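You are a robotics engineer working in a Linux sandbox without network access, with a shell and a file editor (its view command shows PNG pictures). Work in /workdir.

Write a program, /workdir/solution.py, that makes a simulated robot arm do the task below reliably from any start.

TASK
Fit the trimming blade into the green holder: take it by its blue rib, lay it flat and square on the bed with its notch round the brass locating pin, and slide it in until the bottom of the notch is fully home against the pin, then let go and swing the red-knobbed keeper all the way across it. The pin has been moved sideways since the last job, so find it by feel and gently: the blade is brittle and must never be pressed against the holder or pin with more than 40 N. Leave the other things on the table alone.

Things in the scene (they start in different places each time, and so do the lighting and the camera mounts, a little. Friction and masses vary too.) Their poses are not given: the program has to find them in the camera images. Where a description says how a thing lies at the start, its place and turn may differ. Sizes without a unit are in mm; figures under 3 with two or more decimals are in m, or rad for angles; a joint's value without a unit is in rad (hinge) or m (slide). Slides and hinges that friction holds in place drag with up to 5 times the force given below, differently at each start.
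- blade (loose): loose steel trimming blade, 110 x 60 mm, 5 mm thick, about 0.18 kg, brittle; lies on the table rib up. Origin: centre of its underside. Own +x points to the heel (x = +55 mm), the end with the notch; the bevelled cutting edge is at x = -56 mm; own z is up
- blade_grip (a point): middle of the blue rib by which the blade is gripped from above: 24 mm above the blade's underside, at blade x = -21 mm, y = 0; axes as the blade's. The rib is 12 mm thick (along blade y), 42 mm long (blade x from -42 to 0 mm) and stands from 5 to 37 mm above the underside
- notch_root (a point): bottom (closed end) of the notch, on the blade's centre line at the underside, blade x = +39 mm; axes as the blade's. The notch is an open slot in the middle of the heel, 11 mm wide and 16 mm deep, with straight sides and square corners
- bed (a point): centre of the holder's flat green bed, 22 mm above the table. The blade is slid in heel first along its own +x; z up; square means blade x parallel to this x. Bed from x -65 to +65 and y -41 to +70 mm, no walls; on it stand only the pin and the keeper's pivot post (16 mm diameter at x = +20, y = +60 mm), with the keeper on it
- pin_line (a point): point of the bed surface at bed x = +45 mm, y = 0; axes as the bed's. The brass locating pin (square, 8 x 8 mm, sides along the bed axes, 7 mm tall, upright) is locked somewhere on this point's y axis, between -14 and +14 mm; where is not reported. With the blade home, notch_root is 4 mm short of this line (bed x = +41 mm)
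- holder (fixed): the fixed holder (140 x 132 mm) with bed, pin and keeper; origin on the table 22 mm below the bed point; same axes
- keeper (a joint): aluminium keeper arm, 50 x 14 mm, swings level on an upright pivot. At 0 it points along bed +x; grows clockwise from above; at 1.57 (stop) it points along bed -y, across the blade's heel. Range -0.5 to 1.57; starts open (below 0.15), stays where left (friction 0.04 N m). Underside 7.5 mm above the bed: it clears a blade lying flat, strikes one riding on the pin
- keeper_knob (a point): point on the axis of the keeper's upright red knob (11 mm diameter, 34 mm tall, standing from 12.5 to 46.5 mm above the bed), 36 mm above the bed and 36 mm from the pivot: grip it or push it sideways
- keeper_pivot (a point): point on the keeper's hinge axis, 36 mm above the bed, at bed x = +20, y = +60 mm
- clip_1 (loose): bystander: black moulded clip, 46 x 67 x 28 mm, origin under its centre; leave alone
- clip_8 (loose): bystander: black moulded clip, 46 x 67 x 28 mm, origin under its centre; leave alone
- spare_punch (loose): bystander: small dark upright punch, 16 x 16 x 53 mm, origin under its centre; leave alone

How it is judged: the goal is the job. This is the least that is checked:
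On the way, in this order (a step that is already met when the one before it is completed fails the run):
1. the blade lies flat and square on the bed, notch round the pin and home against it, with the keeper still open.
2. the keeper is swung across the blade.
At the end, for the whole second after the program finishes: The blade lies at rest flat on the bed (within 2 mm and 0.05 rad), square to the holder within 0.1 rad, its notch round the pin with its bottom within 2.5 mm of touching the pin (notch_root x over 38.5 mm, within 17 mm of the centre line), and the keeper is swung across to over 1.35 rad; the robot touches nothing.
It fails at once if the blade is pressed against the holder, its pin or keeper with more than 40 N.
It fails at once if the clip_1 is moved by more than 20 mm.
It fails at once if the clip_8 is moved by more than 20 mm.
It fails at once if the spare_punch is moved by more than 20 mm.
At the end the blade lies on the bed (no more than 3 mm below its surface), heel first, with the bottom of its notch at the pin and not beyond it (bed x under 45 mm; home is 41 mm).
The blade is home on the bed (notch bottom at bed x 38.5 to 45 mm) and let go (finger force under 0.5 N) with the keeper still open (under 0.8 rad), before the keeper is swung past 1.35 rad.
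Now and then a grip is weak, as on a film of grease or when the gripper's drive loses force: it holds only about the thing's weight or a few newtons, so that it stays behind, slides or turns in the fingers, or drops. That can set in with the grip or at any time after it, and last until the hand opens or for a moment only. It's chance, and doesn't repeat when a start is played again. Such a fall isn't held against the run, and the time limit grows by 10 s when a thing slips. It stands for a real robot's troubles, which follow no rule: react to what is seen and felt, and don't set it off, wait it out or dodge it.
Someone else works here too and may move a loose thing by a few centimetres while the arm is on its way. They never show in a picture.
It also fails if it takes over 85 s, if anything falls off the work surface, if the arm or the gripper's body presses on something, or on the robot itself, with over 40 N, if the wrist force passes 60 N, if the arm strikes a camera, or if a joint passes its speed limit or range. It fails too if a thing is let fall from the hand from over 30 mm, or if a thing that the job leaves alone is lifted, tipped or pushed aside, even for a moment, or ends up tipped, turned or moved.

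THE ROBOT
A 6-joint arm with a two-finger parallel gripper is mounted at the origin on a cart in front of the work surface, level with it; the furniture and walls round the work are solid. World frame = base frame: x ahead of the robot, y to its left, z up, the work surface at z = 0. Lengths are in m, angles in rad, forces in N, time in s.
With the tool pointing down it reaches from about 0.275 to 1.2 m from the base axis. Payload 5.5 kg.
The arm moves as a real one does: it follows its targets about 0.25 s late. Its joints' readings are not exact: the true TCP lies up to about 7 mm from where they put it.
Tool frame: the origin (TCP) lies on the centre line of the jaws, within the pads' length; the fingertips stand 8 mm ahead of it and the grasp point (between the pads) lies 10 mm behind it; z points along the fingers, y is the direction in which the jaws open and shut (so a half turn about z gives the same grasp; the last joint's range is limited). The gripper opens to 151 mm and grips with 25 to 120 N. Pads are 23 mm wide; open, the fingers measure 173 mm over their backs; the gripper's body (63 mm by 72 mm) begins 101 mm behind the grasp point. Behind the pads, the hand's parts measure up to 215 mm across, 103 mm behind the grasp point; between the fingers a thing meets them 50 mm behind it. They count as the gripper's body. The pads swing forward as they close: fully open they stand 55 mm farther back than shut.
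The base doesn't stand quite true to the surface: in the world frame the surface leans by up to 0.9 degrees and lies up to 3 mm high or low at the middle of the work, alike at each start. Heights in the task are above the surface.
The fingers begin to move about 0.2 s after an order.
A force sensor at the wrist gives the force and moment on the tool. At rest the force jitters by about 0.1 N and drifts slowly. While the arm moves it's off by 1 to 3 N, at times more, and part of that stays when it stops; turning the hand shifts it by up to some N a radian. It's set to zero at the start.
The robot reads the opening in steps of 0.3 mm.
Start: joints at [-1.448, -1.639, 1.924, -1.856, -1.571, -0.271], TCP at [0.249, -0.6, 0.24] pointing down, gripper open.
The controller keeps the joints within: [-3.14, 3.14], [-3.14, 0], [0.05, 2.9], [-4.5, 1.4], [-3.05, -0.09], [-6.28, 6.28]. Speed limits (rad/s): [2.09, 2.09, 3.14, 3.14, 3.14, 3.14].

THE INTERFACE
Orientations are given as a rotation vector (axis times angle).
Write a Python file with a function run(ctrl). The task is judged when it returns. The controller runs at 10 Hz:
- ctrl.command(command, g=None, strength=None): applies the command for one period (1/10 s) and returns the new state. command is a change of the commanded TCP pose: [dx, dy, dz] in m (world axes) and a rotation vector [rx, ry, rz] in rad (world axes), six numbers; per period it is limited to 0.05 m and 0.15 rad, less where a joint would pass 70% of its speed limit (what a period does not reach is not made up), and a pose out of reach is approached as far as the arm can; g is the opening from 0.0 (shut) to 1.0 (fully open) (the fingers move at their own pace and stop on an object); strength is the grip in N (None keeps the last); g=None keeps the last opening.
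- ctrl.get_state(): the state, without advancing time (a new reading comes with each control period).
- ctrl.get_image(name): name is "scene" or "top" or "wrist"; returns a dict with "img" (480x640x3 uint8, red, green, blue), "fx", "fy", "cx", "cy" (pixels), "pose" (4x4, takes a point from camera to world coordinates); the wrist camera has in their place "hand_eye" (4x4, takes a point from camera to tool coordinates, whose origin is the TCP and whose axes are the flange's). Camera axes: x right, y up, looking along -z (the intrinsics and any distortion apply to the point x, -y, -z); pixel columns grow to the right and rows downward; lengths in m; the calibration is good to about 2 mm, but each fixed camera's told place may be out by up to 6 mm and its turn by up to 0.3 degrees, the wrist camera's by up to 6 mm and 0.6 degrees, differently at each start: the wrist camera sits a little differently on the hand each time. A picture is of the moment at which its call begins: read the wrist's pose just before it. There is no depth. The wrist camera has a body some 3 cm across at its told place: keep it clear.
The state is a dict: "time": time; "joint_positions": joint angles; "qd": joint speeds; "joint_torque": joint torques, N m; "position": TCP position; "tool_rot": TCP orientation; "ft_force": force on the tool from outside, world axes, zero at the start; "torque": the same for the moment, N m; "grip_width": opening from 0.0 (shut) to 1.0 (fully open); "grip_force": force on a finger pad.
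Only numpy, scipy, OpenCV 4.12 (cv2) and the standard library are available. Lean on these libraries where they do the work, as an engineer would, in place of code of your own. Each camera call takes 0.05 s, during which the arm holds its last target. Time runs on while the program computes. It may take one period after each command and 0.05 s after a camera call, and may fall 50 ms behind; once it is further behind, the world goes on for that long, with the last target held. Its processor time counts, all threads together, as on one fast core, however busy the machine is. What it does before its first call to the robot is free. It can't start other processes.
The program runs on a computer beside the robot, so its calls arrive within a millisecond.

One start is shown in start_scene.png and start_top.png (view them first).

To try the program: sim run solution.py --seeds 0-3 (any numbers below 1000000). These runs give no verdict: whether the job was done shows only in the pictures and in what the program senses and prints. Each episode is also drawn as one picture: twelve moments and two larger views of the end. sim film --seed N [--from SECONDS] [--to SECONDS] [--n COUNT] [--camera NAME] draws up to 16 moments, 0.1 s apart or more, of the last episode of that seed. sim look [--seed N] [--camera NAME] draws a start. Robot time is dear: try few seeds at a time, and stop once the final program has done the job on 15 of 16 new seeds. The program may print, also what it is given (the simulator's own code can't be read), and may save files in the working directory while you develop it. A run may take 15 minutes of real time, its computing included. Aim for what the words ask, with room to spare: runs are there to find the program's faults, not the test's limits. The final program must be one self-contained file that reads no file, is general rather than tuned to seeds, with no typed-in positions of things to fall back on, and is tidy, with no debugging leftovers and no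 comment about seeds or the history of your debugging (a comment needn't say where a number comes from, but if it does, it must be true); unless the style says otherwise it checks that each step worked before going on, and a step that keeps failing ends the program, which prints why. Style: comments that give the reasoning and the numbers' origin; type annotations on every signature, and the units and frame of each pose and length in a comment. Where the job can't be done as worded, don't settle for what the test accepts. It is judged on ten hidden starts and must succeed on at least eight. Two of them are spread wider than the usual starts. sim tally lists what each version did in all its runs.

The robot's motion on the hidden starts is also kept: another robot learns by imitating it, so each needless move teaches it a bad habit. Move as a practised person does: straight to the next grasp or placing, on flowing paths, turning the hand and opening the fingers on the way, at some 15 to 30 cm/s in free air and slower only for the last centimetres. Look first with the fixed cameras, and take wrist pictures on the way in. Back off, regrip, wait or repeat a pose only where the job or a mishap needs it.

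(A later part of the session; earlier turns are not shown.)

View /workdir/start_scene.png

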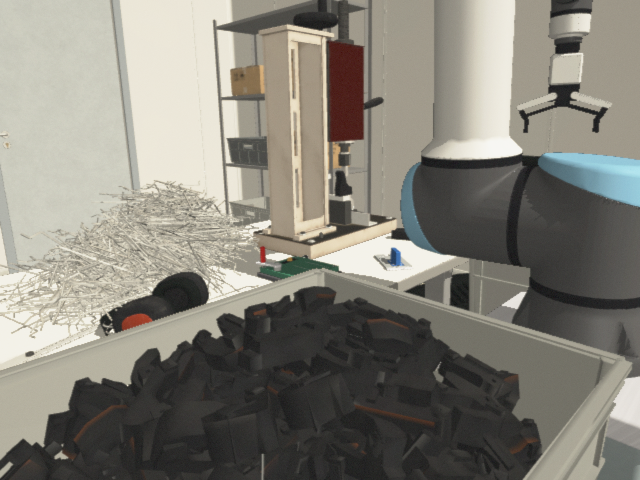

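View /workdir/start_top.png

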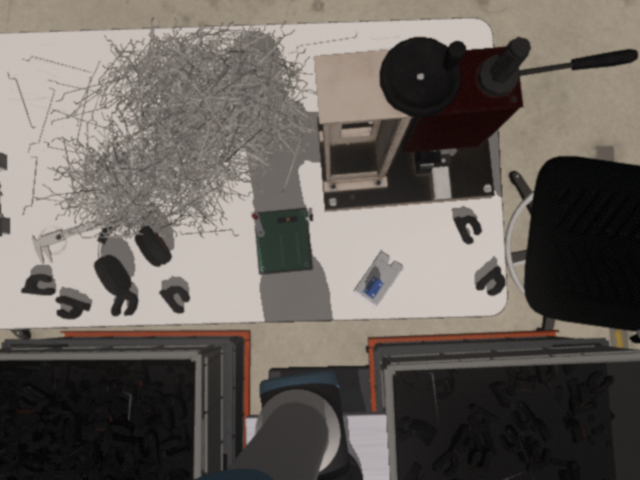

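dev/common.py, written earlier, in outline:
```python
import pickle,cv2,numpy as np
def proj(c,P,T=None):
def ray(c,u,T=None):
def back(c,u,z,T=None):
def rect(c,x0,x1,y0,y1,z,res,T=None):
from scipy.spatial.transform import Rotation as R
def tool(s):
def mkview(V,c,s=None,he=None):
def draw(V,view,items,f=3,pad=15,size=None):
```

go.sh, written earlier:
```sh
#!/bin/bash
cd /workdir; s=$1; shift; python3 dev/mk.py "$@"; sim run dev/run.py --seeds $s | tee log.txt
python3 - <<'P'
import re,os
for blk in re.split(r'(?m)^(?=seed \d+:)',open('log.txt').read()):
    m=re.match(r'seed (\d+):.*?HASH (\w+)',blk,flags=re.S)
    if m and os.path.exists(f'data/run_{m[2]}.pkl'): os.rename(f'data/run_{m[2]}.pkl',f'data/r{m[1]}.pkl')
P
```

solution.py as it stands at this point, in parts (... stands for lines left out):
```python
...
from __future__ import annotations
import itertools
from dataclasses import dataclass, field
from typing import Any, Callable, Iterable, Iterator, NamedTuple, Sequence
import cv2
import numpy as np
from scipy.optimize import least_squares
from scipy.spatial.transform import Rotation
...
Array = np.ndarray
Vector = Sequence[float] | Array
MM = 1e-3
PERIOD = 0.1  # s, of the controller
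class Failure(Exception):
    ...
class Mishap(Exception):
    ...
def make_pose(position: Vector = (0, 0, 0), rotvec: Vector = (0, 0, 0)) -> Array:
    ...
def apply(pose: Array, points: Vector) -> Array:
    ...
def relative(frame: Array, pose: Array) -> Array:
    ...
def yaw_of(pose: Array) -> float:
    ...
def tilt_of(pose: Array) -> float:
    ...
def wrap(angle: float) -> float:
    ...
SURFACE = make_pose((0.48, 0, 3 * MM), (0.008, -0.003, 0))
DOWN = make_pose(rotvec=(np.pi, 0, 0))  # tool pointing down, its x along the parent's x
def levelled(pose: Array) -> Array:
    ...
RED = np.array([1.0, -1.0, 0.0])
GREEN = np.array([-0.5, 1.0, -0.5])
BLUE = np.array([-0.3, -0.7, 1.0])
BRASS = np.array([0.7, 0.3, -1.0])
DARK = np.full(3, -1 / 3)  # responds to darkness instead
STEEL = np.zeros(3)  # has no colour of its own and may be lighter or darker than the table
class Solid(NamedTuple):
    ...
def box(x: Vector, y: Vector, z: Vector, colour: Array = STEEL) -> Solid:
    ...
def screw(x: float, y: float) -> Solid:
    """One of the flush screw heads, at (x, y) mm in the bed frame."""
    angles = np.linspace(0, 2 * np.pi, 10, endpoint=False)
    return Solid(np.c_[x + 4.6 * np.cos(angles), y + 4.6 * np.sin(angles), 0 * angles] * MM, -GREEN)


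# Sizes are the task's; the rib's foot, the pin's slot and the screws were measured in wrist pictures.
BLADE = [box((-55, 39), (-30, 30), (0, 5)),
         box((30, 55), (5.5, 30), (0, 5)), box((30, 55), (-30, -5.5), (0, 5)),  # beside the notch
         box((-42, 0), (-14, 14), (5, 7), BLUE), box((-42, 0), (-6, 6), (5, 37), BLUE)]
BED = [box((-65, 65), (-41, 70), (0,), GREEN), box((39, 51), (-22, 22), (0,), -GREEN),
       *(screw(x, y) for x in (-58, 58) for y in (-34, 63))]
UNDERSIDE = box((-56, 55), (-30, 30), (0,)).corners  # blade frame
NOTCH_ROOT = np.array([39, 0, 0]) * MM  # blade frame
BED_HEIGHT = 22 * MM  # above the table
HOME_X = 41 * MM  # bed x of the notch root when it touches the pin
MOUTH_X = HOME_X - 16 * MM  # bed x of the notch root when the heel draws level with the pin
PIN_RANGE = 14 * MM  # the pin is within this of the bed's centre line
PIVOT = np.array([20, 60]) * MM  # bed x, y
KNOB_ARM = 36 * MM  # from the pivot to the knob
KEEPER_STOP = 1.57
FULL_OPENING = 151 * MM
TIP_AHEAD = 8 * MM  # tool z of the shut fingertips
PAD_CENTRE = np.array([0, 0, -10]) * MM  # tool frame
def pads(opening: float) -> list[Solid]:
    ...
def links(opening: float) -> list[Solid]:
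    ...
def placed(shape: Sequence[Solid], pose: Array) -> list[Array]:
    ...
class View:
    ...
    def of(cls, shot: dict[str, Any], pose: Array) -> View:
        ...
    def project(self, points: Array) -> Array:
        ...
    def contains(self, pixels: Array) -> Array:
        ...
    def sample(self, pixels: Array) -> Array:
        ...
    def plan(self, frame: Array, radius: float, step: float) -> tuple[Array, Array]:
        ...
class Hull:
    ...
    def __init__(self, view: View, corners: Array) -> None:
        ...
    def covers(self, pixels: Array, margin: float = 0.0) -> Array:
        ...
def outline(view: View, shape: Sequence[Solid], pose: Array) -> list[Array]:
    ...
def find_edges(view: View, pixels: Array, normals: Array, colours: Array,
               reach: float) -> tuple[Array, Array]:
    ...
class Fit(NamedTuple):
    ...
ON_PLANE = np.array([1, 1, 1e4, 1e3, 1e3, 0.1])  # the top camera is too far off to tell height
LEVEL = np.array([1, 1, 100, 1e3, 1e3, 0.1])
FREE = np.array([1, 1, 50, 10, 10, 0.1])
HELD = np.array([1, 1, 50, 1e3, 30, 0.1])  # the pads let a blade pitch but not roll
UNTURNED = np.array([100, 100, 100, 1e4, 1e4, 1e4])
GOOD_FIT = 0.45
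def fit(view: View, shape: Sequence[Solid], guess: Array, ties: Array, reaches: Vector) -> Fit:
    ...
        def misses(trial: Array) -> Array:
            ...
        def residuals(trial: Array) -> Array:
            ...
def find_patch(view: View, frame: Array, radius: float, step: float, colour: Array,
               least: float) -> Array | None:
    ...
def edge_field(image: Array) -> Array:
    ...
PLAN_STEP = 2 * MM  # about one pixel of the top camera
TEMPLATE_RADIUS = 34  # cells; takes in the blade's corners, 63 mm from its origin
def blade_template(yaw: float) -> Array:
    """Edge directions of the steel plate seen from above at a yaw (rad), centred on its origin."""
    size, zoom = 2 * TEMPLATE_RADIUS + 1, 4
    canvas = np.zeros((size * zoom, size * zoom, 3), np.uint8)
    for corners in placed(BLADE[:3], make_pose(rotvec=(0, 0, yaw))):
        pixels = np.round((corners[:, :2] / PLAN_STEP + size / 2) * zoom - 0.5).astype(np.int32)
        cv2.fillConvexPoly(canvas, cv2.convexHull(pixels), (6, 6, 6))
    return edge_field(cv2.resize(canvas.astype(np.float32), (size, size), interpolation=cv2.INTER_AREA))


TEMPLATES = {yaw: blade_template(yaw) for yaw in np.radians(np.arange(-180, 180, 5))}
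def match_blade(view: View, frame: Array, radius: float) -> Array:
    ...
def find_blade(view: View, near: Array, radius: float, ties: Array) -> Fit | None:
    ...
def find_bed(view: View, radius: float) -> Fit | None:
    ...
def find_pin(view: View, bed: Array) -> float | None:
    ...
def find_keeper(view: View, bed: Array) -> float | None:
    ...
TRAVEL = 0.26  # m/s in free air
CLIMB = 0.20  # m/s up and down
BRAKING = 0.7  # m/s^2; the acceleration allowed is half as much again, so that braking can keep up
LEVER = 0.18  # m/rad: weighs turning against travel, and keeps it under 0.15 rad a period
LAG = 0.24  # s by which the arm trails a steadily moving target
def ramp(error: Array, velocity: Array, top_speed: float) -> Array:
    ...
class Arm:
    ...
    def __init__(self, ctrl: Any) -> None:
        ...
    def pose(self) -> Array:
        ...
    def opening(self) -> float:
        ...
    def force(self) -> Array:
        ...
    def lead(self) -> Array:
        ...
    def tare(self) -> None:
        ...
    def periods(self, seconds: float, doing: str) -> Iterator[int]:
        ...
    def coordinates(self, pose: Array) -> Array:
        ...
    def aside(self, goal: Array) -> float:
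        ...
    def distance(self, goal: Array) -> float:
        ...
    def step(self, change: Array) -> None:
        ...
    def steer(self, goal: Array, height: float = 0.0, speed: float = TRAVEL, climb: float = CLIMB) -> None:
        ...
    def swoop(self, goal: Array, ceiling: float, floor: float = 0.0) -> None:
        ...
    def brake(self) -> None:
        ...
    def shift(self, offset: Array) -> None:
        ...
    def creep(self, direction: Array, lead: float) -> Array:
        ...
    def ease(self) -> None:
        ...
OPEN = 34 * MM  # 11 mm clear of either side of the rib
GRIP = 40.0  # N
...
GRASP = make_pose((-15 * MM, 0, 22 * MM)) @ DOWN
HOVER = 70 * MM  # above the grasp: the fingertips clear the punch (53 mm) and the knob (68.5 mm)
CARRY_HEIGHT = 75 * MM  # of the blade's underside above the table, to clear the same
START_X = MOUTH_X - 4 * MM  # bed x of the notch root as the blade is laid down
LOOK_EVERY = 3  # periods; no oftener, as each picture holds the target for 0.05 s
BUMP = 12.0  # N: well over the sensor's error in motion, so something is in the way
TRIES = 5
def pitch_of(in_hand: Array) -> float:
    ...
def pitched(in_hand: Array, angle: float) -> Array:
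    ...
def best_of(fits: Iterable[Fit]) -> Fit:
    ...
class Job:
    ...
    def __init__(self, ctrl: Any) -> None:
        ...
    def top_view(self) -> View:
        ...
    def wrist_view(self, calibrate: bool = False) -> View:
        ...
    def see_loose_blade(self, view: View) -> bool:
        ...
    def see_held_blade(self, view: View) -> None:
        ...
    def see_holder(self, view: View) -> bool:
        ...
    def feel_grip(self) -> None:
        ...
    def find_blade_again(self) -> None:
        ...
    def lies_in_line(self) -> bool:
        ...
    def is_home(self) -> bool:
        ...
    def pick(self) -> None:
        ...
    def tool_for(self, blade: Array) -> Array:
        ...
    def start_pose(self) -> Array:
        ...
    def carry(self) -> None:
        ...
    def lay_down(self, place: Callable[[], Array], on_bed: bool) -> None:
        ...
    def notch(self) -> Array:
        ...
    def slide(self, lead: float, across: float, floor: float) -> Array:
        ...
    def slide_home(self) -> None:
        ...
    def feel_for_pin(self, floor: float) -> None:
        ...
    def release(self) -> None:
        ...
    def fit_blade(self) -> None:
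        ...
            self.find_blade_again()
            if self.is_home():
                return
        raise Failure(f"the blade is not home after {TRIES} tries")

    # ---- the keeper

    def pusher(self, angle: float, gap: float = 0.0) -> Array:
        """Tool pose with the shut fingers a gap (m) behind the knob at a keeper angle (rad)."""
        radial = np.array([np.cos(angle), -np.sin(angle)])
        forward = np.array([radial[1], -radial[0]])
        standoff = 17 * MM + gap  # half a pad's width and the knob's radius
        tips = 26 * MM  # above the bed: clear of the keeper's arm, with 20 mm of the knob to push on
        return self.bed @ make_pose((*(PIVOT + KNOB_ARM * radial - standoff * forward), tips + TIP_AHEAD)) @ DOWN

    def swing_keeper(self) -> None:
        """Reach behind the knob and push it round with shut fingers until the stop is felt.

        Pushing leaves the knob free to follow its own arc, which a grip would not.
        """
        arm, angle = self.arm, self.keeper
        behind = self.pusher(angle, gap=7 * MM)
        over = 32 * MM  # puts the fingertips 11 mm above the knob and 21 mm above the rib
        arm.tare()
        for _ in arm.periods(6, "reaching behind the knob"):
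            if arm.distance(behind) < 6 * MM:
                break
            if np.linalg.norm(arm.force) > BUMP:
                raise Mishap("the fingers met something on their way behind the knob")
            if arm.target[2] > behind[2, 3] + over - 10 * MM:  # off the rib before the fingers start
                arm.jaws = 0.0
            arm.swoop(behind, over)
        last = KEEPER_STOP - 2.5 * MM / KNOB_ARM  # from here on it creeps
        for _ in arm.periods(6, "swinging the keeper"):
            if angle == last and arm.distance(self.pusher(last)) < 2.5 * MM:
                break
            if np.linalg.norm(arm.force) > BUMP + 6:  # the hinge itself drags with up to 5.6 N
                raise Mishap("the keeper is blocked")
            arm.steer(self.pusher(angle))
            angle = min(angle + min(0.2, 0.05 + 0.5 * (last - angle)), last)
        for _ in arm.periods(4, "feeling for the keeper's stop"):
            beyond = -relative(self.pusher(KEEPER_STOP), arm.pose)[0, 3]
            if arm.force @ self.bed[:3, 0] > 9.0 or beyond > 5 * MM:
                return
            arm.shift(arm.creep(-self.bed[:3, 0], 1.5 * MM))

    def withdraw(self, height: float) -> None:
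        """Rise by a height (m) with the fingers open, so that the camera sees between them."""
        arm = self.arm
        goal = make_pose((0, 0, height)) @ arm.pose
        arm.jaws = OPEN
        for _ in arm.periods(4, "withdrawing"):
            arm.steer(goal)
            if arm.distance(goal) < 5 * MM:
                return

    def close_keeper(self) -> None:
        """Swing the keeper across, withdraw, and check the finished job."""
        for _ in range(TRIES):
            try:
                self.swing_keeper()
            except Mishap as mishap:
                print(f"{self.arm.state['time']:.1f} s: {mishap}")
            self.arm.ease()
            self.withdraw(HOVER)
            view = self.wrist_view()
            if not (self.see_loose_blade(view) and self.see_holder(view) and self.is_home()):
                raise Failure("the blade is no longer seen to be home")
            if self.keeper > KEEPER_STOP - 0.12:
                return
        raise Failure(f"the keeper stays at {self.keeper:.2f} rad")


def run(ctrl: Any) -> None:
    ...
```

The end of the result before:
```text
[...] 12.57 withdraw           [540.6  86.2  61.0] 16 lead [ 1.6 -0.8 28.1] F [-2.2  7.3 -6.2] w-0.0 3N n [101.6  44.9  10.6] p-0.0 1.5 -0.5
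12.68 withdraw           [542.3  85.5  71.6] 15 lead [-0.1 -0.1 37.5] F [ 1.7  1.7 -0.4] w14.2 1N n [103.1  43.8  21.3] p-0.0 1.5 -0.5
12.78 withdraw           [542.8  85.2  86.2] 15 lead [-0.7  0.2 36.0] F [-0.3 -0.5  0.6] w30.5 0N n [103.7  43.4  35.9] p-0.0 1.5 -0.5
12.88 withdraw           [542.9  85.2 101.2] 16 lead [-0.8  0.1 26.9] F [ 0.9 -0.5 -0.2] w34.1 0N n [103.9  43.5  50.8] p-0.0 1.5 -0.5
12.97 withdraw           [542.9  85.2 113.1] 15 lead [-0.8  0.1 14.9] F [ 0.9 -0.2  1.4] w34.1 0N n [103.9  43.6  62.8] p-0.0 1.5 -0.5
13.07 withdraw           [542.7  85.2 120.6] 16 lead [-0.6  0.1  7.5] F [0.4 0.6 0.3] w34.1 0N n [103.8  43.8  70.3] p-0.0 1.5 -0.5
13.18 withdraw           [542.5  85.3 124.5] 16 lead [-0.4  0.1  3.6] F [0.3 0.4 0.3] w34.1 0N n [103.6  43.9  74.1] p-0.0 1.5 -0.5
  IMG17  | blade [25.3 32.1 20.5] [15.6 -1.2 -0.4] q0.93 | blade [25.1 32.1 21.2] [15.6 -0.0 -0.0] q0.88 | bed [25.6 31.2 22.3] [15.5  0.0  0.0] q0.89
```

```bash
cd /workdir; cat > dev/zoom.py <<'E'
import sys;sys.path[:0]=['dev','.']
from common import *
import solution as V
log,ims=pickle.load(open(f'data/r{sys.argv[1]}.pkl','rb'));pics=[]
for i in sys.argv[2:]:
    im=ims[int(i)];last={f[0]:f for f in im['fits']}
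    k,p,q,vp,bl,re=last['blade'];view=V.View.of(im['c'],vp);view.blockers=bl
    pics.append(draw(V,view,[(V.BLADE,p)]+([(V.BED,last['bed'][1])] if 'bed' in last else []),4,size=960))
sheet(pics,2)
E
python3 dev/zoom.py 1 15 17
```

View /workdir/m.png

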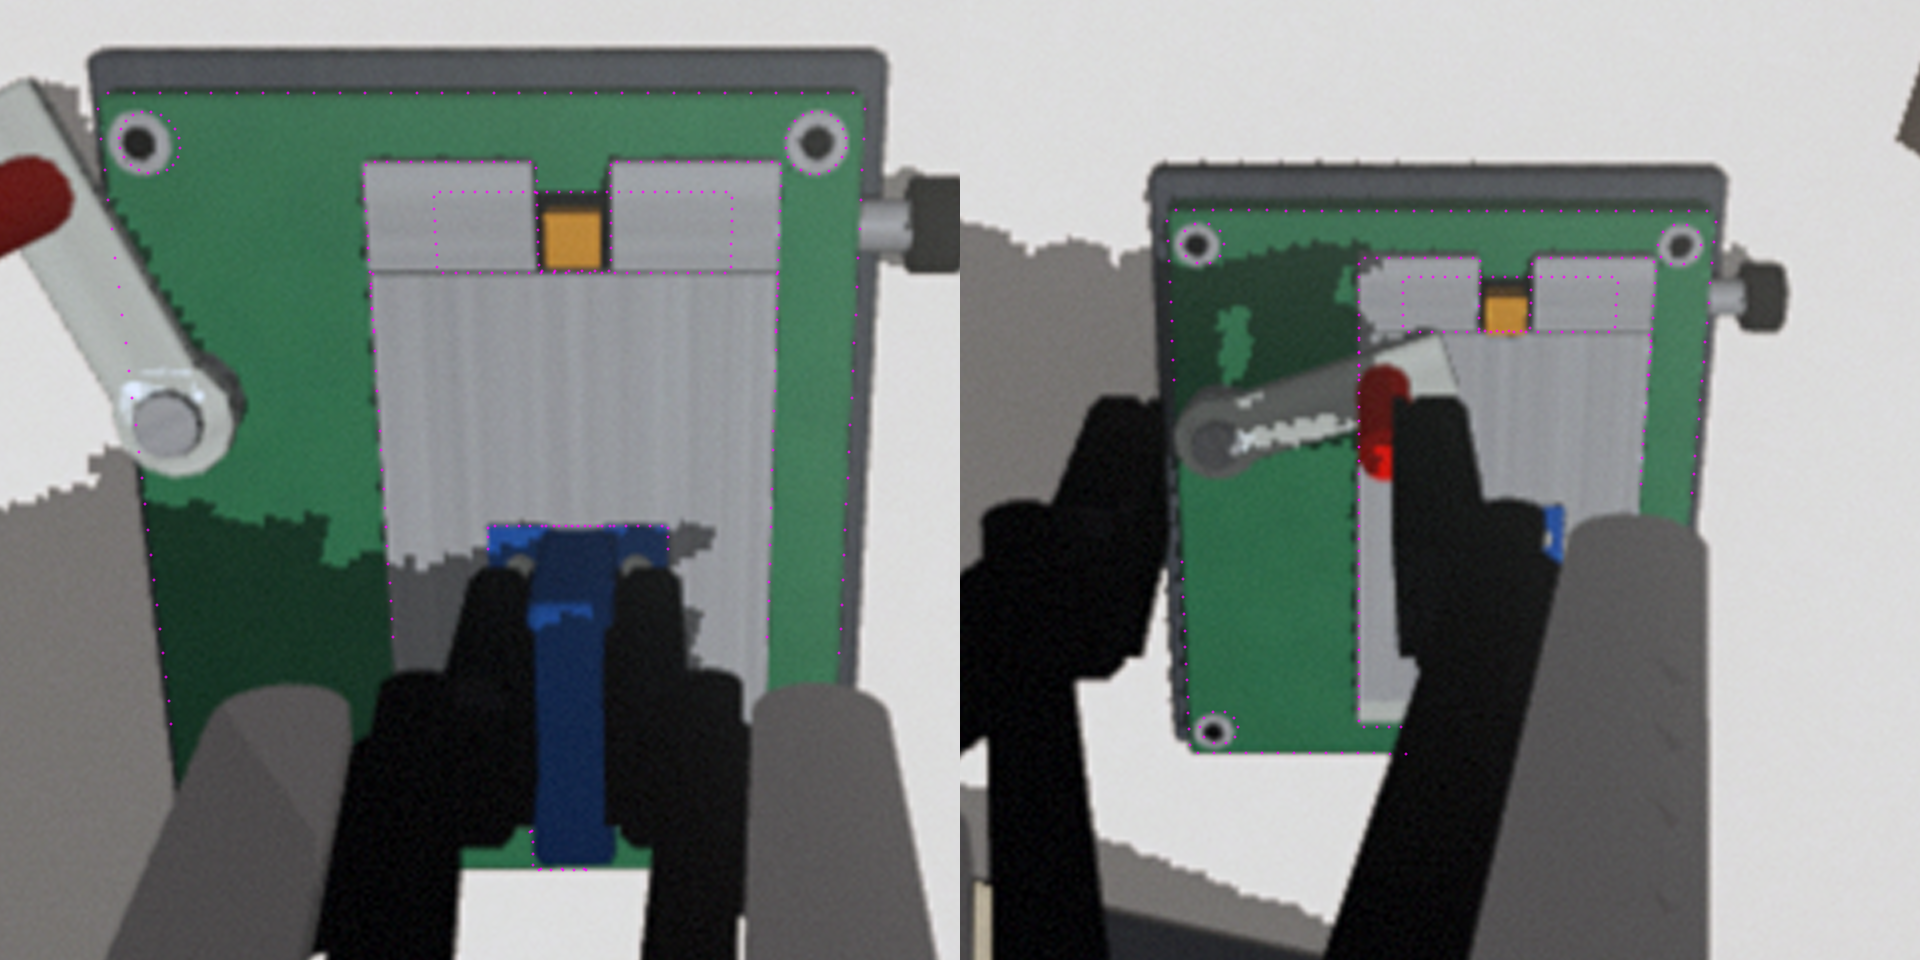

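```bash
cd /workdir; python3 - <<'E'
t=open('solution.py').read()
def rep(a,b):
    global t
    assert t.count(a)==1,a
    t=t.replace(a,b)
rep('''BLADE = [box((-55, 39), (-30, 30), (0, 5)),
         box((30, 55), (5.5, 30), (0, 5)), box((30, 55), (-30, -5.5), (0, 5)),  # beside the notch
         box((-42, 0), (-14, 14), (5, 7), BLUE), box((-42, 0), (-6, 6), (5, 37), BLUE)]
''','''# Plate and bed are given by their top faces: their sides are in shade and show no sure outline.
PLATE = [Solid(np.array([(x, y, z) for x, z in ((-55.5, 0), (-49, 5), (39, 5)) for y in (-30, 30)]) * MM, STEEL),
         box((30, 55), (5.5, 30), (5,)), box((30, 55), (-30, -5.5), (5,))]  # either side of the notch
BLADE = [*PLATE, box((-42, 0), (-14, 14), (5, 7), BLUE),
         box((-41.5, -0.5), (-6, 6), (5, 36.6), BLUE)]  # a little short, for the rib's rounded edges
''')
rep("placed(BLADE[:3],","placed(PLATE,")
a=t.index("    def pusher(");b=t.index("    def close_keeper")
t=t[:a]+'''    def pusher(self, angle: float, gap: float = 0.0) -> Array:
        """Tool pose with the back of a shut finger a gap (m) behind the knob at a keeper angle (rad).

        The hand turns with the keeper; pushing at a slant, the finger would lock on the knob by friction.
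        """
        standoff = 16.5 * MM + gap  # a finger's thickness and the knob's radius
        tips = 26 * MM  # above the bed: clear of the keeper's arm, with 20 mm of the knob to push on
        keeper = self.bed @ make_pose((*PIVOT, 0), (0, 0, -angle))
        return keeper @ make_pose((KNOB_ARM, standoff, tips + TIP_AHEAD)) @ DOWN

    def swing_keeper(self) -> None:
        """Reach behind the knob and push it round with shut fingers until the stop is felt.

        Pushing leaves the knob free to follow its own arc, which a grip would not.
        """
        arm, angle = self.arm, self.keeper
        behind = self.pusher(angle, gap=6 * MM)
        over = 32 * MM  # puts the fingertips 11 mm above the knob and 21 mm above the rib
        arm.tare()
        for _ in arm.periods(6, "reaching behind the knob"):
            if arm.distance(behind) < 10 * MM:
                break
            if np.linalg.norm(arm.force) > BUMP:
                raise Mishap("the fingers met something on their way behind the knob")
            if arm.target[2] > behind[2, 3] + over - 10 * MM:  # off the rib before the fingers start
                arm.jaws = 0.0
            arm.swoop(behind, over)
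        last = KEEPER_STOP - 2 * MM / KNOB_ARM  # from here on it creeps
        for _ in arm.periods(6, "swinging the keeper"):
            if angle == last and arm.distance(self.pusher(last)) < 10 * MM:  # 2 mm at the knob
                break
            if np.linalg.norm(arm.force) > BUMP + 3:  # the hinge itself drags with up to 5.6 N
                raise Mishap("the keeper is blocked")
            arm.steer(self.pusher(angle))
            angle = min(angle + min(0.13, 0.04 + 0.5 * (last - angle)), last)
        stop = self.pusher(KEEPER_STOP)
        forward = stop[:3, 1]
        for _ in arm.periods(4, "feeling for the keeper's stop"):
            if -arm.force @ forward > 9.0 or relative(stop, arm.pose)[1, 3] > 5 * MM:
                return
            arm.shift(arm.creep(forward, 1.5 * MM))

    def withdraw(self, height: float) -> None:
        """Rise by a height (m)."""
        arm = self.arm
        goal = make_pose((0, 0, height)) @ arm.pose
        for _ in arm.periods(4, "withdrawing"):
            arm.steer(goal)
            if arm.distance(goal) < 5 * MM:
                return

'''+t[b:]
open('solution.py','w').write(t)
E
dev/go.sh 1-2; python3 dev/show.py 1 9 99
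```

```text
seed 1: ran (20.22 s, 0.22 s of it while the program computed)
  peaks (forces smoothed over 0.04 s; joint_speed as a share of its limit): {'wrist_N': 26.09, 'joint_speed': 0.38}
  printed:
    4.4 s: the blade is not between the fingers
    9.8 s: the blade slipped in the fingers and was set down
    done: notch root at bed x = 40.8 mm, keeper at 1.58 rad
    HASH 8883e9 bed [40.8  1.4  0.2] yaw -0.001 pin 0.0015176220806794058 off [-2.7 -4.2 -0.9] 5
seed 2: ran (18.79 s, 0.64 s of it while the program computed)
  peaks (forces smoothed over 0.04 s; joint_speed as a share of its limit): {'wrist_N': 18.16, 'joint_speed': 0.38}; upsets: ['blade was moved 19 mm at 2.5 s']
  printed:
    done: notch root at bed x = 40.8 mm, keeper at 1.57 rad
    HASH 13d9f9 bed [40.8 -6.5  1. ] yaw -0.007 pin -0.0062032 off [-3.9  1.3 -0.7] 6
seed 1 drawn, picture: /workdir/pics/film_57_1.png
seed 2 drawn, picture: /workdir/pics/film_57_2.png
2 run
9.07 carry/lay_down     [467.3  21.4  52.3] 15 lead [ 0.2 -0.0 -1.0] F [0.1 0.1 0.0] w9.8 40N n [12.9  1.5  0.7] p3.2 1.4 -0.49
9.17 carry/lay_down     [467.3  21.4  51.8] 15 lead [ 0.2 -0.1 -1.0] F [ 0.0 -0.3  0.2] w9.8 40N n [12.9  1.5  0.2] p3.2 1.4 -0.49
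9.27 carry/lay_down     [467.3  21.4  51.3] 15 lead [ 0.2 -0.0 -0.8] F [0.3 0.0 0.2] w9.8 40N n [12.9  1.5 -0.3] p3.2 1.4 -0.49
9.37 carry/lay_down     [467.3  21.4  50.9] 15 lead [ 0.2 -0.1 -0.8] F [ 0.2 -0.1  0.3] w9.8 40N n [13.0  1.5 -0.7] p3.2 1.4 -0.49
9.47 carry/lay_down     [467.3  21.4  50.5] 15 lead [ 0.2 -0.1 -0.8] F [0.2 0.1 0.1] w9.8 40N n [13.0  1.5 -1.1] p3.2 1.4 -0.49
9.57 carry/lay_down     [467.3  21.4  50.1] 15 lead [ 0.1 -0.0 -0.8] F [ 0.1 -0.0  1.0] w9.8 40N n [13.0  1.5 -1.5] p3.2 1.4 -0.49
9.67 carry/lay_down     [467.5  21.4  49.9] 15 lead [ 0.0  0.0 -0.9] F [-0.9  0.6  6.5] w9.8 41N n [13.1  1.4 -1.7] p3.2 1.4 -0.49
9.77 carry/lay_down     [467.8  21.3  49.8] 15 lead [-0.3  0.1 -0.2] F [-1.7  1.3 11.0] w9.8 41N n [13.4  1.2 -1.8] p3.2 1.4 -0.49
9.87 release            [467.9  21.3  49.8] 15 lead [-0.4  0.1 -0.2] F [-1.5  1.0  9.4] w9.8 41N n [13.5  1.2 -1.7] p3.2 1.4 -0.49
9.97 release            [467.9  21.3  49.9] 15 lead [-0.4  0.1 -0.2] F [-0.3  0.3  6.8] w9.8 41N n [13.5  1.2 -1.7] p3.2 1.4 -0.49
10.07 release            [467.5  21.4  49.6] 15 lead [-0.0  0.0  0.0] F [0.3 0.1 2.2] w24.0 0N n [13.1  1.4 -2.0] p3.2 1.4 -0.49
  IMG17  | blade [ 1.0 25.3 22.8] [15.4  2.3  0.8] q0.91 | blade [ 1.3 25.4 22.2] [15.4  0.0  0.0] q0.92 | bed [26.0 30.9 22.0] [15.4 -0.0  0.0] q0.87
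10.22 pick               [467.5  21.3  49.5] 15 lead [-0.8 -0.3 -2.2] F [ 0.1 -0.3  0.2] w34.1 0N n [13.0  1.4 -1.7] p3.2 1.4 -0.5
10.32 pick               [467.2  21.3  48.9] 15 lead [-0.5 -0.2 -1.5] F [ 0.2 -0.6 -0.0] w34.1 0N n [12.8  1.4 -2.3] p3.2 1.4 -0.5
10.42 pick               [467.0  21.2  48.2] 15 lead [-0.3 -0.1 -0.8] F [ 0.0 -0.2 -0.2] w19.6 0N n [12.5  1.4 -3.0] p3.2 1.4 -0.5
10.52 pick               [467.4  20.9  48.3] 15 lead [-0.7  0.1 -0.9] F [-0.6  0.3  8.9] w9.8 42N n [12.9  1.1 -2.9] p3.2 1.4 -0.5
  IMG18  | blade [ 1.6 25.2 22.6] [15.6  1.1 -0.0] q0.96
  IMG19  | blade [ 1.5 25.2 22.7] [15.6  1.5 -0.0] q0.96 | bed [25.9 30.8 22.0] [15.5  0.0  0.0] q0.87
10.72 slide_home/slide   [467.6  20.9  48.2] 15 lead [ 1.5  0.8 -0.8] F [-3.7  1.9 16.2] w9.8 43N n [14.2  1.1 -0.2] p1.5 1.4 -0.49
10.82 slide_home/slide   [468.3  20.9  48.2] 15 lead [ 3.0  1.4 -0.6] F [-3.9  0.7 14.7] w9.8 43N n [14.9  0.9 -0.3] p1.5 1.4 -0.49
10.92 slide_home/slide   [469.7  21.3  48.2] 15 lead [ 3.8  1.6 -0.4] F [-2.9 -0.0 12.6] w9.8 42N n [16.3  0.9 -0.3] p1.5 1.4 -0.49
11.02 slide_home/slide   [471.4  21.8  48.3] 15 lead [ 4.0  1.6 -0.3] F [-2.8 -0.3 10.3] w9.8 42N n [18.1  0.9 -0.3] p1.5 1.4 -0.49
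11.12 slide_home/slide   [473.2  22.3  48.3] 15 lead [ 3.2  1.3 -0.2] F [-2.1 -0.3  7.9] w9.8 42N n [20.0  1.0 -0.2] p1.5 1.4 -0.49
11.22 slide_home/slide   [474.7  22.8  48.3] 15 lead [ 2.3  1.0 -0.2] F [-1.8 -0.2  6.3] w9.8 41N n [21.5  1.1 -0.2] p1.5 1.4 -0.49
  IMG20  | blade [ 8.8 27.0 22.8] [15.7  1.6 -0.0] q0.96 | bed [26.0 30.9 22.3] [15.5 -0.0 -0.0] q0.87
11.37 slide_home/slide   [476.1  23.3  48.3] 15 lead [ 1.3  0.6 -0.1] F [-1.2 -0.5  4.5] w9.8 41N n [23.0  1.1 -0.6] p1.6 1.4 -0.5
11.47 slide_home/slide   [476.8  23.6  48.4] 15 lead [ 1.1  0.5 -0.1] F [-1.0 -0.7  3.3] w9.8 41N n [23.7  1.2 -0.6] p1.6 1.4 -0.5
11.57 slide_home/slide   [477.3  23.7  48.4] 15 lead [ 1.1  0.5 -0.1] F [-1.2 -0.6  2.6] w9.8 41N n [24.2  1.2 -0.6] p1.6 1.4 -0.5
11.67 slide_home/slide   [477.8  23.9  48.4] 15 lead [ 1.1  0.4 -0.1] F [-1.3 -0.8  2.1] w9.8 41N n [24.7  1.3 -0.6] p1.6 1.4 -0.5
11.77 slide_home/slide   [478.3  24.1  48.4] 15 lead [ 1.1  0.4 -0.1] F [-0.9 -0.4  2.0] w9.8 41N n [25.3  1.3 -0.6] p1.6 1.4 -0.5
11.87 slide_home/slide   [478.8  24.2  48.4] 15 lead [ 1.2  0.4 -0.1] F [-1.3 -0.5  1.9] w9.8 41N n [25.8  1.3 -0.6] p1.6 1.4 -0.5
  IMG21  | blade [12.9 28.5 22.8] [15.7  1.8 -0.0] q0.97 | bed [26.0 30.9 22.0] [15.5 -0.0 -0.0] q0.85
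12.02 slide_home/slide   [479.5  24.4  48.4] 15 lead [ 1.0  0.3 -0.1] F [-0.7 -0.8  1.6] w9.8 41N n [26.4  1.3 -0.5] p1.8 1.4 -0.5
12.12 slide_home/slide   [480.0  24.5  48.4] 15 lead [ 3.5  1.0 -0.1] F [-1.1 -0.5  1.8] w9.8 41N n [27.0  1.3 -0.5] p1.8 1.4 -0.5
12.22 slide_home/slide   [481.3  24.9  48.4] 15 lead [ 5.2  1.5 -0.1] F [-1.5 -0.3  3.0] w9.8 41N n [28.3  1.3 -0.5] p1.8 1.4 -0.5
12.32 slide_home/slide   [483.4  25.4  48.5] 15 lead [ 5.8  1.7 -0.2] F [-1.4 -0.6  3.1] w9.8 41N n [30.5  1.2 -0.4] p1.8 1.4 -0.5
12.42 slide_home/slide   [485.8  26.0  48.5] 15 lead [ 5.2  1.5 -0.1] F [-1.7 -0.5  3.8] w9.8 41N n [32.9  1.2 -0.4] p1.8 1.4 -0.5
12.52 slide_home/slide   [488.0  26.6  48.5] 15 lead [ 3.7  1.1 -0.1] F [-1.5  0.2  4.0] w9.8 41N n [35.2  1.1 -0.4] p1.8 1.4 -0.5
  IMG22  | blade [22.1 30.8 22.7] [15.7  1.7 -0.0] q0.96 | bed [26.0 30.9 22.1] [15.4 -0.0 -0.0] q0.80
12.67 slide_home/slide   [490.3  27.2  48.5] 15 lead [ 2.0  0.7 -0.1] F [-1.1  0.1  3.6] w9.8 41N n [37.6  1.1 -0.5] p1.7 1.4 -0.5
12.77 slide_home/slide   [491.3  27.5  48.5] 15 lead [ 1.7  0.6 -0.1] F [-1.8 -0.1  3.1] w9.8 41N n [38.6  1.1 -0.5] p1.7 1.4 -0.5
12.87 slide_home/slide   [492.0  27.7  48.5] 15 lead [ 1.3  0.4 -0.1] F [-1.0 -0.0  2.2] w9.8 41N n [39.4  1.1 -0.5] p1.7 1.4 -0.5
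12.97 slide_home/slide   [492.6  27.9  48.6] 15 lead [ 1.1  0.4 -0.1] F [-1.0  0.1  2.3] w9.8 41N n [40.0  1.1 -0.5] p1.7 1.4 -0.5
13.07 slide_home/slide   [493.1  28.1  48.5] 15 lead [ 1.2  0.4 -0.0] F [-1.0 -0.2  2.0] w9.8 41N n [40.5  1.1 -0.5] p1.7 1.4 -0.5
13.17 slide_home/slide   [493.4  28.1  48.5] 15 lead [ 1.5  0.5 -0.0] F [-9.9  1.1 11.5] w9.8 42N n [40.8  1.1 -0.6] p1.7 1.4 -0.5
  IMG23  | blade [27.5 32.3 22.8] [15.7  1.6 -0.0] q0.98 | bed [26.0 30.9 22.1] [15.5 -0.0  0.0] q0.78
13.32 slide_home         [493.6  28.1  48.5] 15 lead [-0.2 -0.0  0.0] F [-18.0   2.1  20.1] w9.8 43N n [40.9  1.1 -0.4] p1.5 1.4 -0.5
13.42 release            [493.5  28.1  48.5] 15 lead [-0.1  0.0  0.0] F [-12.8   0.8  13.8] w9.8 43N n [40.8  1.0 -0.4] p1.5 1.4 -0.5
13.52 release            [493.4  28.0  48.5] 15 lead [-0.0  0.1 -0.0] F [-8.0  0.4  8.8] w9.8 42N n [40.8  1.0 -0.3] p1.5 1.4 -0.5
13.62 release            [493.5  28.2  48.5] 15 lead [-0.1 -0.1  0.0] F [-0.1 -0.2 -0.2] w24.0 0N n [40.9  1.2 -0.3] p1.5 1.4 -0.5
  IMG24  | blade [27.1 32.3 23.2] [15.6  2.8  0.7] q0.93 | blade [27.5 32.3 22.2] [15.6  0.0  0.0] q0.88 | bed [26.1 30.9 22.2] [15.4 -0.0 -0.0] q0.79
13.77 swing_keeper       [493.3  28.2  48.8] 15 lead [ 0.0 -0.1 10.2] F [ 0.4 -0.0 -0.9] w34.1 0N n [40.7  1.3 -0.2] p1.5 1.4 -0.5
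13.87 swing_keeper       [493.2  28.2  52.3] 15 lead [ 0.2 -0.1 25.1] F [ 0.5  0.1 -1.8] w34.1 0N n [40.6  1.4  3.3] p1.5 1.4 -0.5
13.97 swing_keeper       [493.4  28.4  61.1] 15 lead [ 1.9  7.6 27.7] F [-0.2  0.4 -0.6] w34.1 0N n [40.9  1.7 12.1] p1.5 1.4 -0.5
14.07 swing_keeper       [494.5  31.1  72.1] 16 lead [ 4.7 20.7 20.3] F [-0.8 -1.5  0.5] w34.1 0N n [42.7  4.7 23.1] p1.5 1.4 -0.5
14.17 swing_keeper       [496.6  38.6  81.2] 18 lead [ 7.4 32.8 11.2] F [ 0.5 -1.0  3.0] w34.1 0N n [46.7 13.4 32.2] p1.5 1.4 -0.5
14.27 swing_keeper       [499.8  51.0  86.8] 22 lead [ 9.0 39.9  5.6] F [-0.8 -1.2  1.0] w19.6 0N n [52.9 27.6 37.7] p1.5 1.4 -0.5
14.37 swing_keeper       [503.7  66.8  89.7] 26 lead [ 9.7 43.1  2.7] F [-0.7 -0.2  0.9] w3.6 0N n [60.3 45.8 40.5] p1.5 1.4 -0.5
14.47 swing_keeper       [508.0  84.1  91.2] 31 lead [ 8.8 39.5  1.2] F [ 0.5  2.7 -0.6] w0.0 0N n [68.1 65.6 41.8] p1.5 1.4 -0.5
14.57 swing_keeper       [511.9 100.6  91.9] 35 lead [ 6.9 31.5  0.5] F [-0.1  1.6 -1.2] w-0.0 0N n [75.1 84.3 42.4] p1.5 1.4 -0.5
14.67 swing_keeper       [515.2 114.3  91.9] 39 lead [  4.3  20.5 -10.0] F [0.9 0.6 0.8] w-0.0 0N n [80.6 99.7 42.2] p1.5 1.4 -0.5
14.77 swing_keeper       [517.5 123.8  88.7] 41 lead [  2.0  11.0 -21.0] F [ 0.8  1.0 -0.0] w-0.0 0N n [ 84.4 110.4  38.9] p1.5 1.4 -0.5
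14.87 swing_keeper       [518.7 129.2  81.2] 42 lead [  0.8   5.5 -20.7] F [-0.1  0.2  0.8] w-0.0 0N n [ 86.3 116.5  31.3] p1.5 1.4 -0.5
14.97 swing_keeper       [519.1 132.1  72.7] 43 lead [  0.4   2.7 -12.3] F [-0.2 -0.1 -0.1] w0.0 0N n [ 87.1 119.7  22.8] p1.5 1.4 -0.5
15.07 swing_keeper       [519.2 133.5  66.8] 44 lead [ 0.3  1.3 -6.4] F [ 0.2  0.2 -0.2] w-0.0 0N n [ 87.4 121.2  16.9] p1.5 1.4 -0.5
15.17 swing_keeper       [519.4 134.0  63.5] 44 lead [ 4.2 -3.6 -3.1] F [-0.5  0.2 -0.4] w-0.0 0N n [ 87.6 121.8  13.6] p1.5 1.4 -0.5
15.27 swing_keeper       [520.8 133.0  61.8] 44 lead [ 6.2 -4.9 -1.5] F [-0.1  1.1 -0.5] w-0.0 0N n [ 88.7 120.4  12.0] p1.5 1.4 -0.5
15.37 swing_keeper       [523.2 131.2  61.1] 43 lead [ 6.8 -4.4 -0.7] F [ 0.3 -0.7 -0.1] w-0.0 0N n [ 91.0 117.1  11.2] p1.5 1.4 -0.5
15.47 swing_keeper       [526.0 129.3  60.7] 40 lead [ 7.3 -4.9 -0.4] F [-1.2  1.4  0.6] w-0.0 1N n [ 94.4 112.0  10.8] p1.5 1.4 -0.5
15.57 swing_keeper       [529.1 127.4  60.6] 35 lead [ 7.5 -5.9 -0.3] F [-0.3  2.8  1.3] w-0.0 1N n [ 98.5 105.5  10.8] p1.5 1.4 -0.5
15.67 swing_keeper       [532.3 125.1  60.6] 29 lead [ 7.4 -7.1 -0.3] F [0.6 3.5 0.4] w-0.0 1N n [102.5  97.4  10.8] p1.5 1.4 -0.5
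15.77 swing_keeper       [535.5 122.3  60.5] 23 lead [ 6.9 -8.3 -0.2] F [ 2.3  3.9 -1.5] w-0.0 1N n [106.0  88.2  10.7] p1.5 1.4 -0.5
15.87 swing_keeper       [538.5 119.0  60.5] 17 lead [ 6.1 -9.4 -0.3] F [1.5 2.0 0.2] w-0.0 1N n [108.6  78.0  10.7] p1.5 1.4 -0.5
15.97 swing_keeper       [541.3 115.3  60.5] 10 lead [  5.1 -10.2  -0.3] F [2.3 1.5 0.7] w-0.0 1N n [110.0  67.3  10.7] p1.5 1.4 -0.5
16.07 swing_keeper       [543.6 111.2  60.4] 3 lead [  3.8 -10.9  -0.3] F [ 2.0  1.2 -2.1] w-0.0 1N n [110.1  56.2  10.7] p1.5 1.4 -0.5
16.17 swing_keeper       [545.4 106.7  60.4] -5 lead [  2.5 -11.4  -0.3] F [ 3.0  3.3 -0.3] w-0.0 1N n [108.8  45.0  10.7] p1.5 1.4 -0.5
16.27 swing_keeper       [546.7 102.1  60.3] -12 lead [  1.1 -11.7  -0.3] F [ 4.1  2.6 -1.8] w-0.0 1N n [106.1  33.9  10.7] p1.5 1.4 -0.5
16.37 swing_keeper       [547.5  97.2  60.3] -19 lead [ -0.4 -11.8  -0.3] F [ 3.1  0.6 -1.7] w-0.0 1N n [102.1  23.1  10.7] p1.5 1.4 -0.5
16.47 swing_keeper       [547.6  92.2  60.3] -26 lead [ -1.9 -11.7  -0.3] F [ 3.1  0.3 -3.3] w-0.0 1N n [96.6 13.0 10.7] p1.5 1.4 -0.5
16.57 swing_keeper       [547.1  87.4  60.2] -34 lead [ -3.4 -11.4  -0.3] F [ 2.6 -0.1 -2.7] w-0.0 1N n [90.0  3.6 10.7] p1.5 1.4 -0.5
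16.67 swing_keeper       [545.9  82.5  60.2] -41 lead [ -4.8 -10.9  -0.3] F [ 2.8 -1.6 -1.4] w-0.0 1N n [82.1 -5.0 10.7] p1.5 1.4 -0.5
16.77 swing_keeper       [544.2  77.9  60.2] -49 lead [-5.5 -9.8 -0.3] F [ 3.2 -1.3 -1.9] w-0.0 1N n [ 73.2 -12.4  10.7] p1.5 1.4 -0.5
16.87 swing_keeper       [542.1  73.7  60.1] -56 lead [-5.0 -7.9 -0.2] F [ 2.7 -0.6 -2.7] w-0.0 1N n [ 64.1 -18.4  10.6] p1.5 1.4 -0.5
16.97 swing_keeper       [540.0  70.3  60.0] -62 lead [-3.6 -5.6 -0.1] F [0.6 0.0 1.2] w-0.0 1N n [ 55.8 -22.6  10.6] p1.5 1.4 -0.5
17.07 swing_keeper       [538.4  67.9  60.0] -66 lead [-2.0 -3.2 -0.1] F [ 0.3  1.6 -0.6] w-0.0 1N n [ 49.6 -25.3  10.5] p1.5 1.4 -0.5
17.17 swing_keeper       [537.4  66.4  59.9] -69 lead [-1.0 -1.7 -0.0] F [ 1.5  1.8 -0.1] w-0.0 1N n [ 45.8 -26.8  10.5] p1.5 1.4 -0.5
17.27 swing_keeper       [536.9  65.6  59.9] -70 lead [-1.1 -1.0 -0.0] F [ 0.8  0.7 -0.6] w-0.0 1N n [ 43.7 -27.6  10.5] p1.5 1.4 -0.5
17.37 swing_keeper       [536.4  65.2  59.9] -71 lead [-1.3 -0.7 -0.0] F [ 1.2  0.6 -1.0] w-0.0 1N n [ 42.5 -28.0  10.5] p1.5 1.4 -0.5
17.47 swing_keeper       [535.9  64.9  59.9] -71 lead [-1.4 -0.6 -0.1] F [ 1.5  0.7 -0.4] w-0.0 1N n [ 41.7 -28.1  10.6] p1.5 1.4 -0.5
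17.57 swing_keeper       [535.4  64.6  59.9] -71 lead [-1.5 -0.5 -0.0] F [ 1.3  0.3 -0.7] w-0.0 1N n [ 40.9 -28.3  10.6] p1.5 1.4 -0.5
17.67 swing_keeper       [534.9  64.4  60.0] -71 lead [-1.5 -0.4 -0.1] F [ 1.3 -0.4 -1.0] w-0.0 1N n [ 40.3 -28.3  10.6] p1.5 1.4 -0.5
17.77 swing_keeper       [534.3  64.1  60.0] -71 lead [-1.5 -0.4 -0.1] F [ 1.3 -0.7 -1.3] w-0.0 1N n [ 39.7 -28.4  10.6] p1.5 1.4 -0.5
17.87 swing_keeper       [533.9  64.0  60.0] -71 lead [-1.6 -0.4 -0.1] F [ 5.5 -0.5 -3.7] w-0.0 3N n [ 39.2 -28.5  10.7] p1.5 1.4 -0.5
17.97 swing_keeper       [533.6  64.0  60.1] -71 lead [-1.8 -0.4 -0.2] F [ 9.9 -0.3 -7.4] w-0.0 5N n [ 39.0 -28.4  10.7] p1.5 1.4 -0.5
18.07                    [533.5  63.9  60.2] -71 lead [ 0.2  0.0 -0.1] F [ 13.0  -0.2 -10.4] w-0.0 6N n [ 38.8 -28.4  10.8] p1.5 1.4 -0.5
18.17 withdraw           [533.4  64.0  60.5] -71 lead [ 0.1 -0.1 10.1] F [ 13.0  -0.9 -15.1] w-0.0 7N n [ 38.8 -28.3  11.1] p1.5 1.4 -0.5
18.27 withdraw           [533.4  64.2  63.9] -71 lead [ 0.1 -0.3 26.7] F [ 12.0   0.1 -13.7] w-0.0 6N n [ 38.8 -28.1  14.5] p1.5 1.4 -0.5
18.37 withdraw           [533.5  64.1  73.3] -71 lead [-0.0 -0.2 37.3] F [ 6.9 -0.3 -8.9] w-0.0 3N n [ 38.9 -28.1  23.9] p1.5 1.4 -0.5
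18.47 withdraw           [533.7  63.9  87.6] -71 lead [-0.2  0.1 36.5] F [-0.1 -0.5  0.3] w-0.0 0N n [ 39.1 -28.3  38.2] p1.5 1.4 -0.5
18.57 withdraw           [534.0  63.8 102.7] -71 lead [-0.6  0.1 27.5] F [-1.4 -0.9  0.8] w-0.0 0N n [ 39.5 -28.4  53.3] p1.5 1.4 -0.5
18.67 withdraw           [534.1  63.8 114.9] -71 lead [-0.7  0.2 15.3] F [ 0.4 -1.1  0.7] w0.0 0N n [ 39.7 -28.4  65.5] p1.5 1.4 -0.5
18.77 withdraw           [534.0  63.8 122.5] -71 lead [-0.5  0.1  7.7] F [-0.2  0.0  0.5] w0.0 0N n [ 39.6 -28.2  73.2] p1.5 1.4 -0.5
18.87 withdraw           [533.8  63.8 126.5] -71 lead [-0.3  0.1  3.7] F [-0.1 -0.6  0.8] w-0.0 0N n [ 39.4 -28.1  77.1] p1.5 1.4 -0.5
  IMG25  | blade [27.1 32.7 22.7] [15.9  1.8  1.6] q0.97 | blade [27.2 32.8 22.0] [15.4  0.0  0.0] q0.79 | bed [25.9 31.0 21.7] [15.5 -0.0  0.0] q0.92
```

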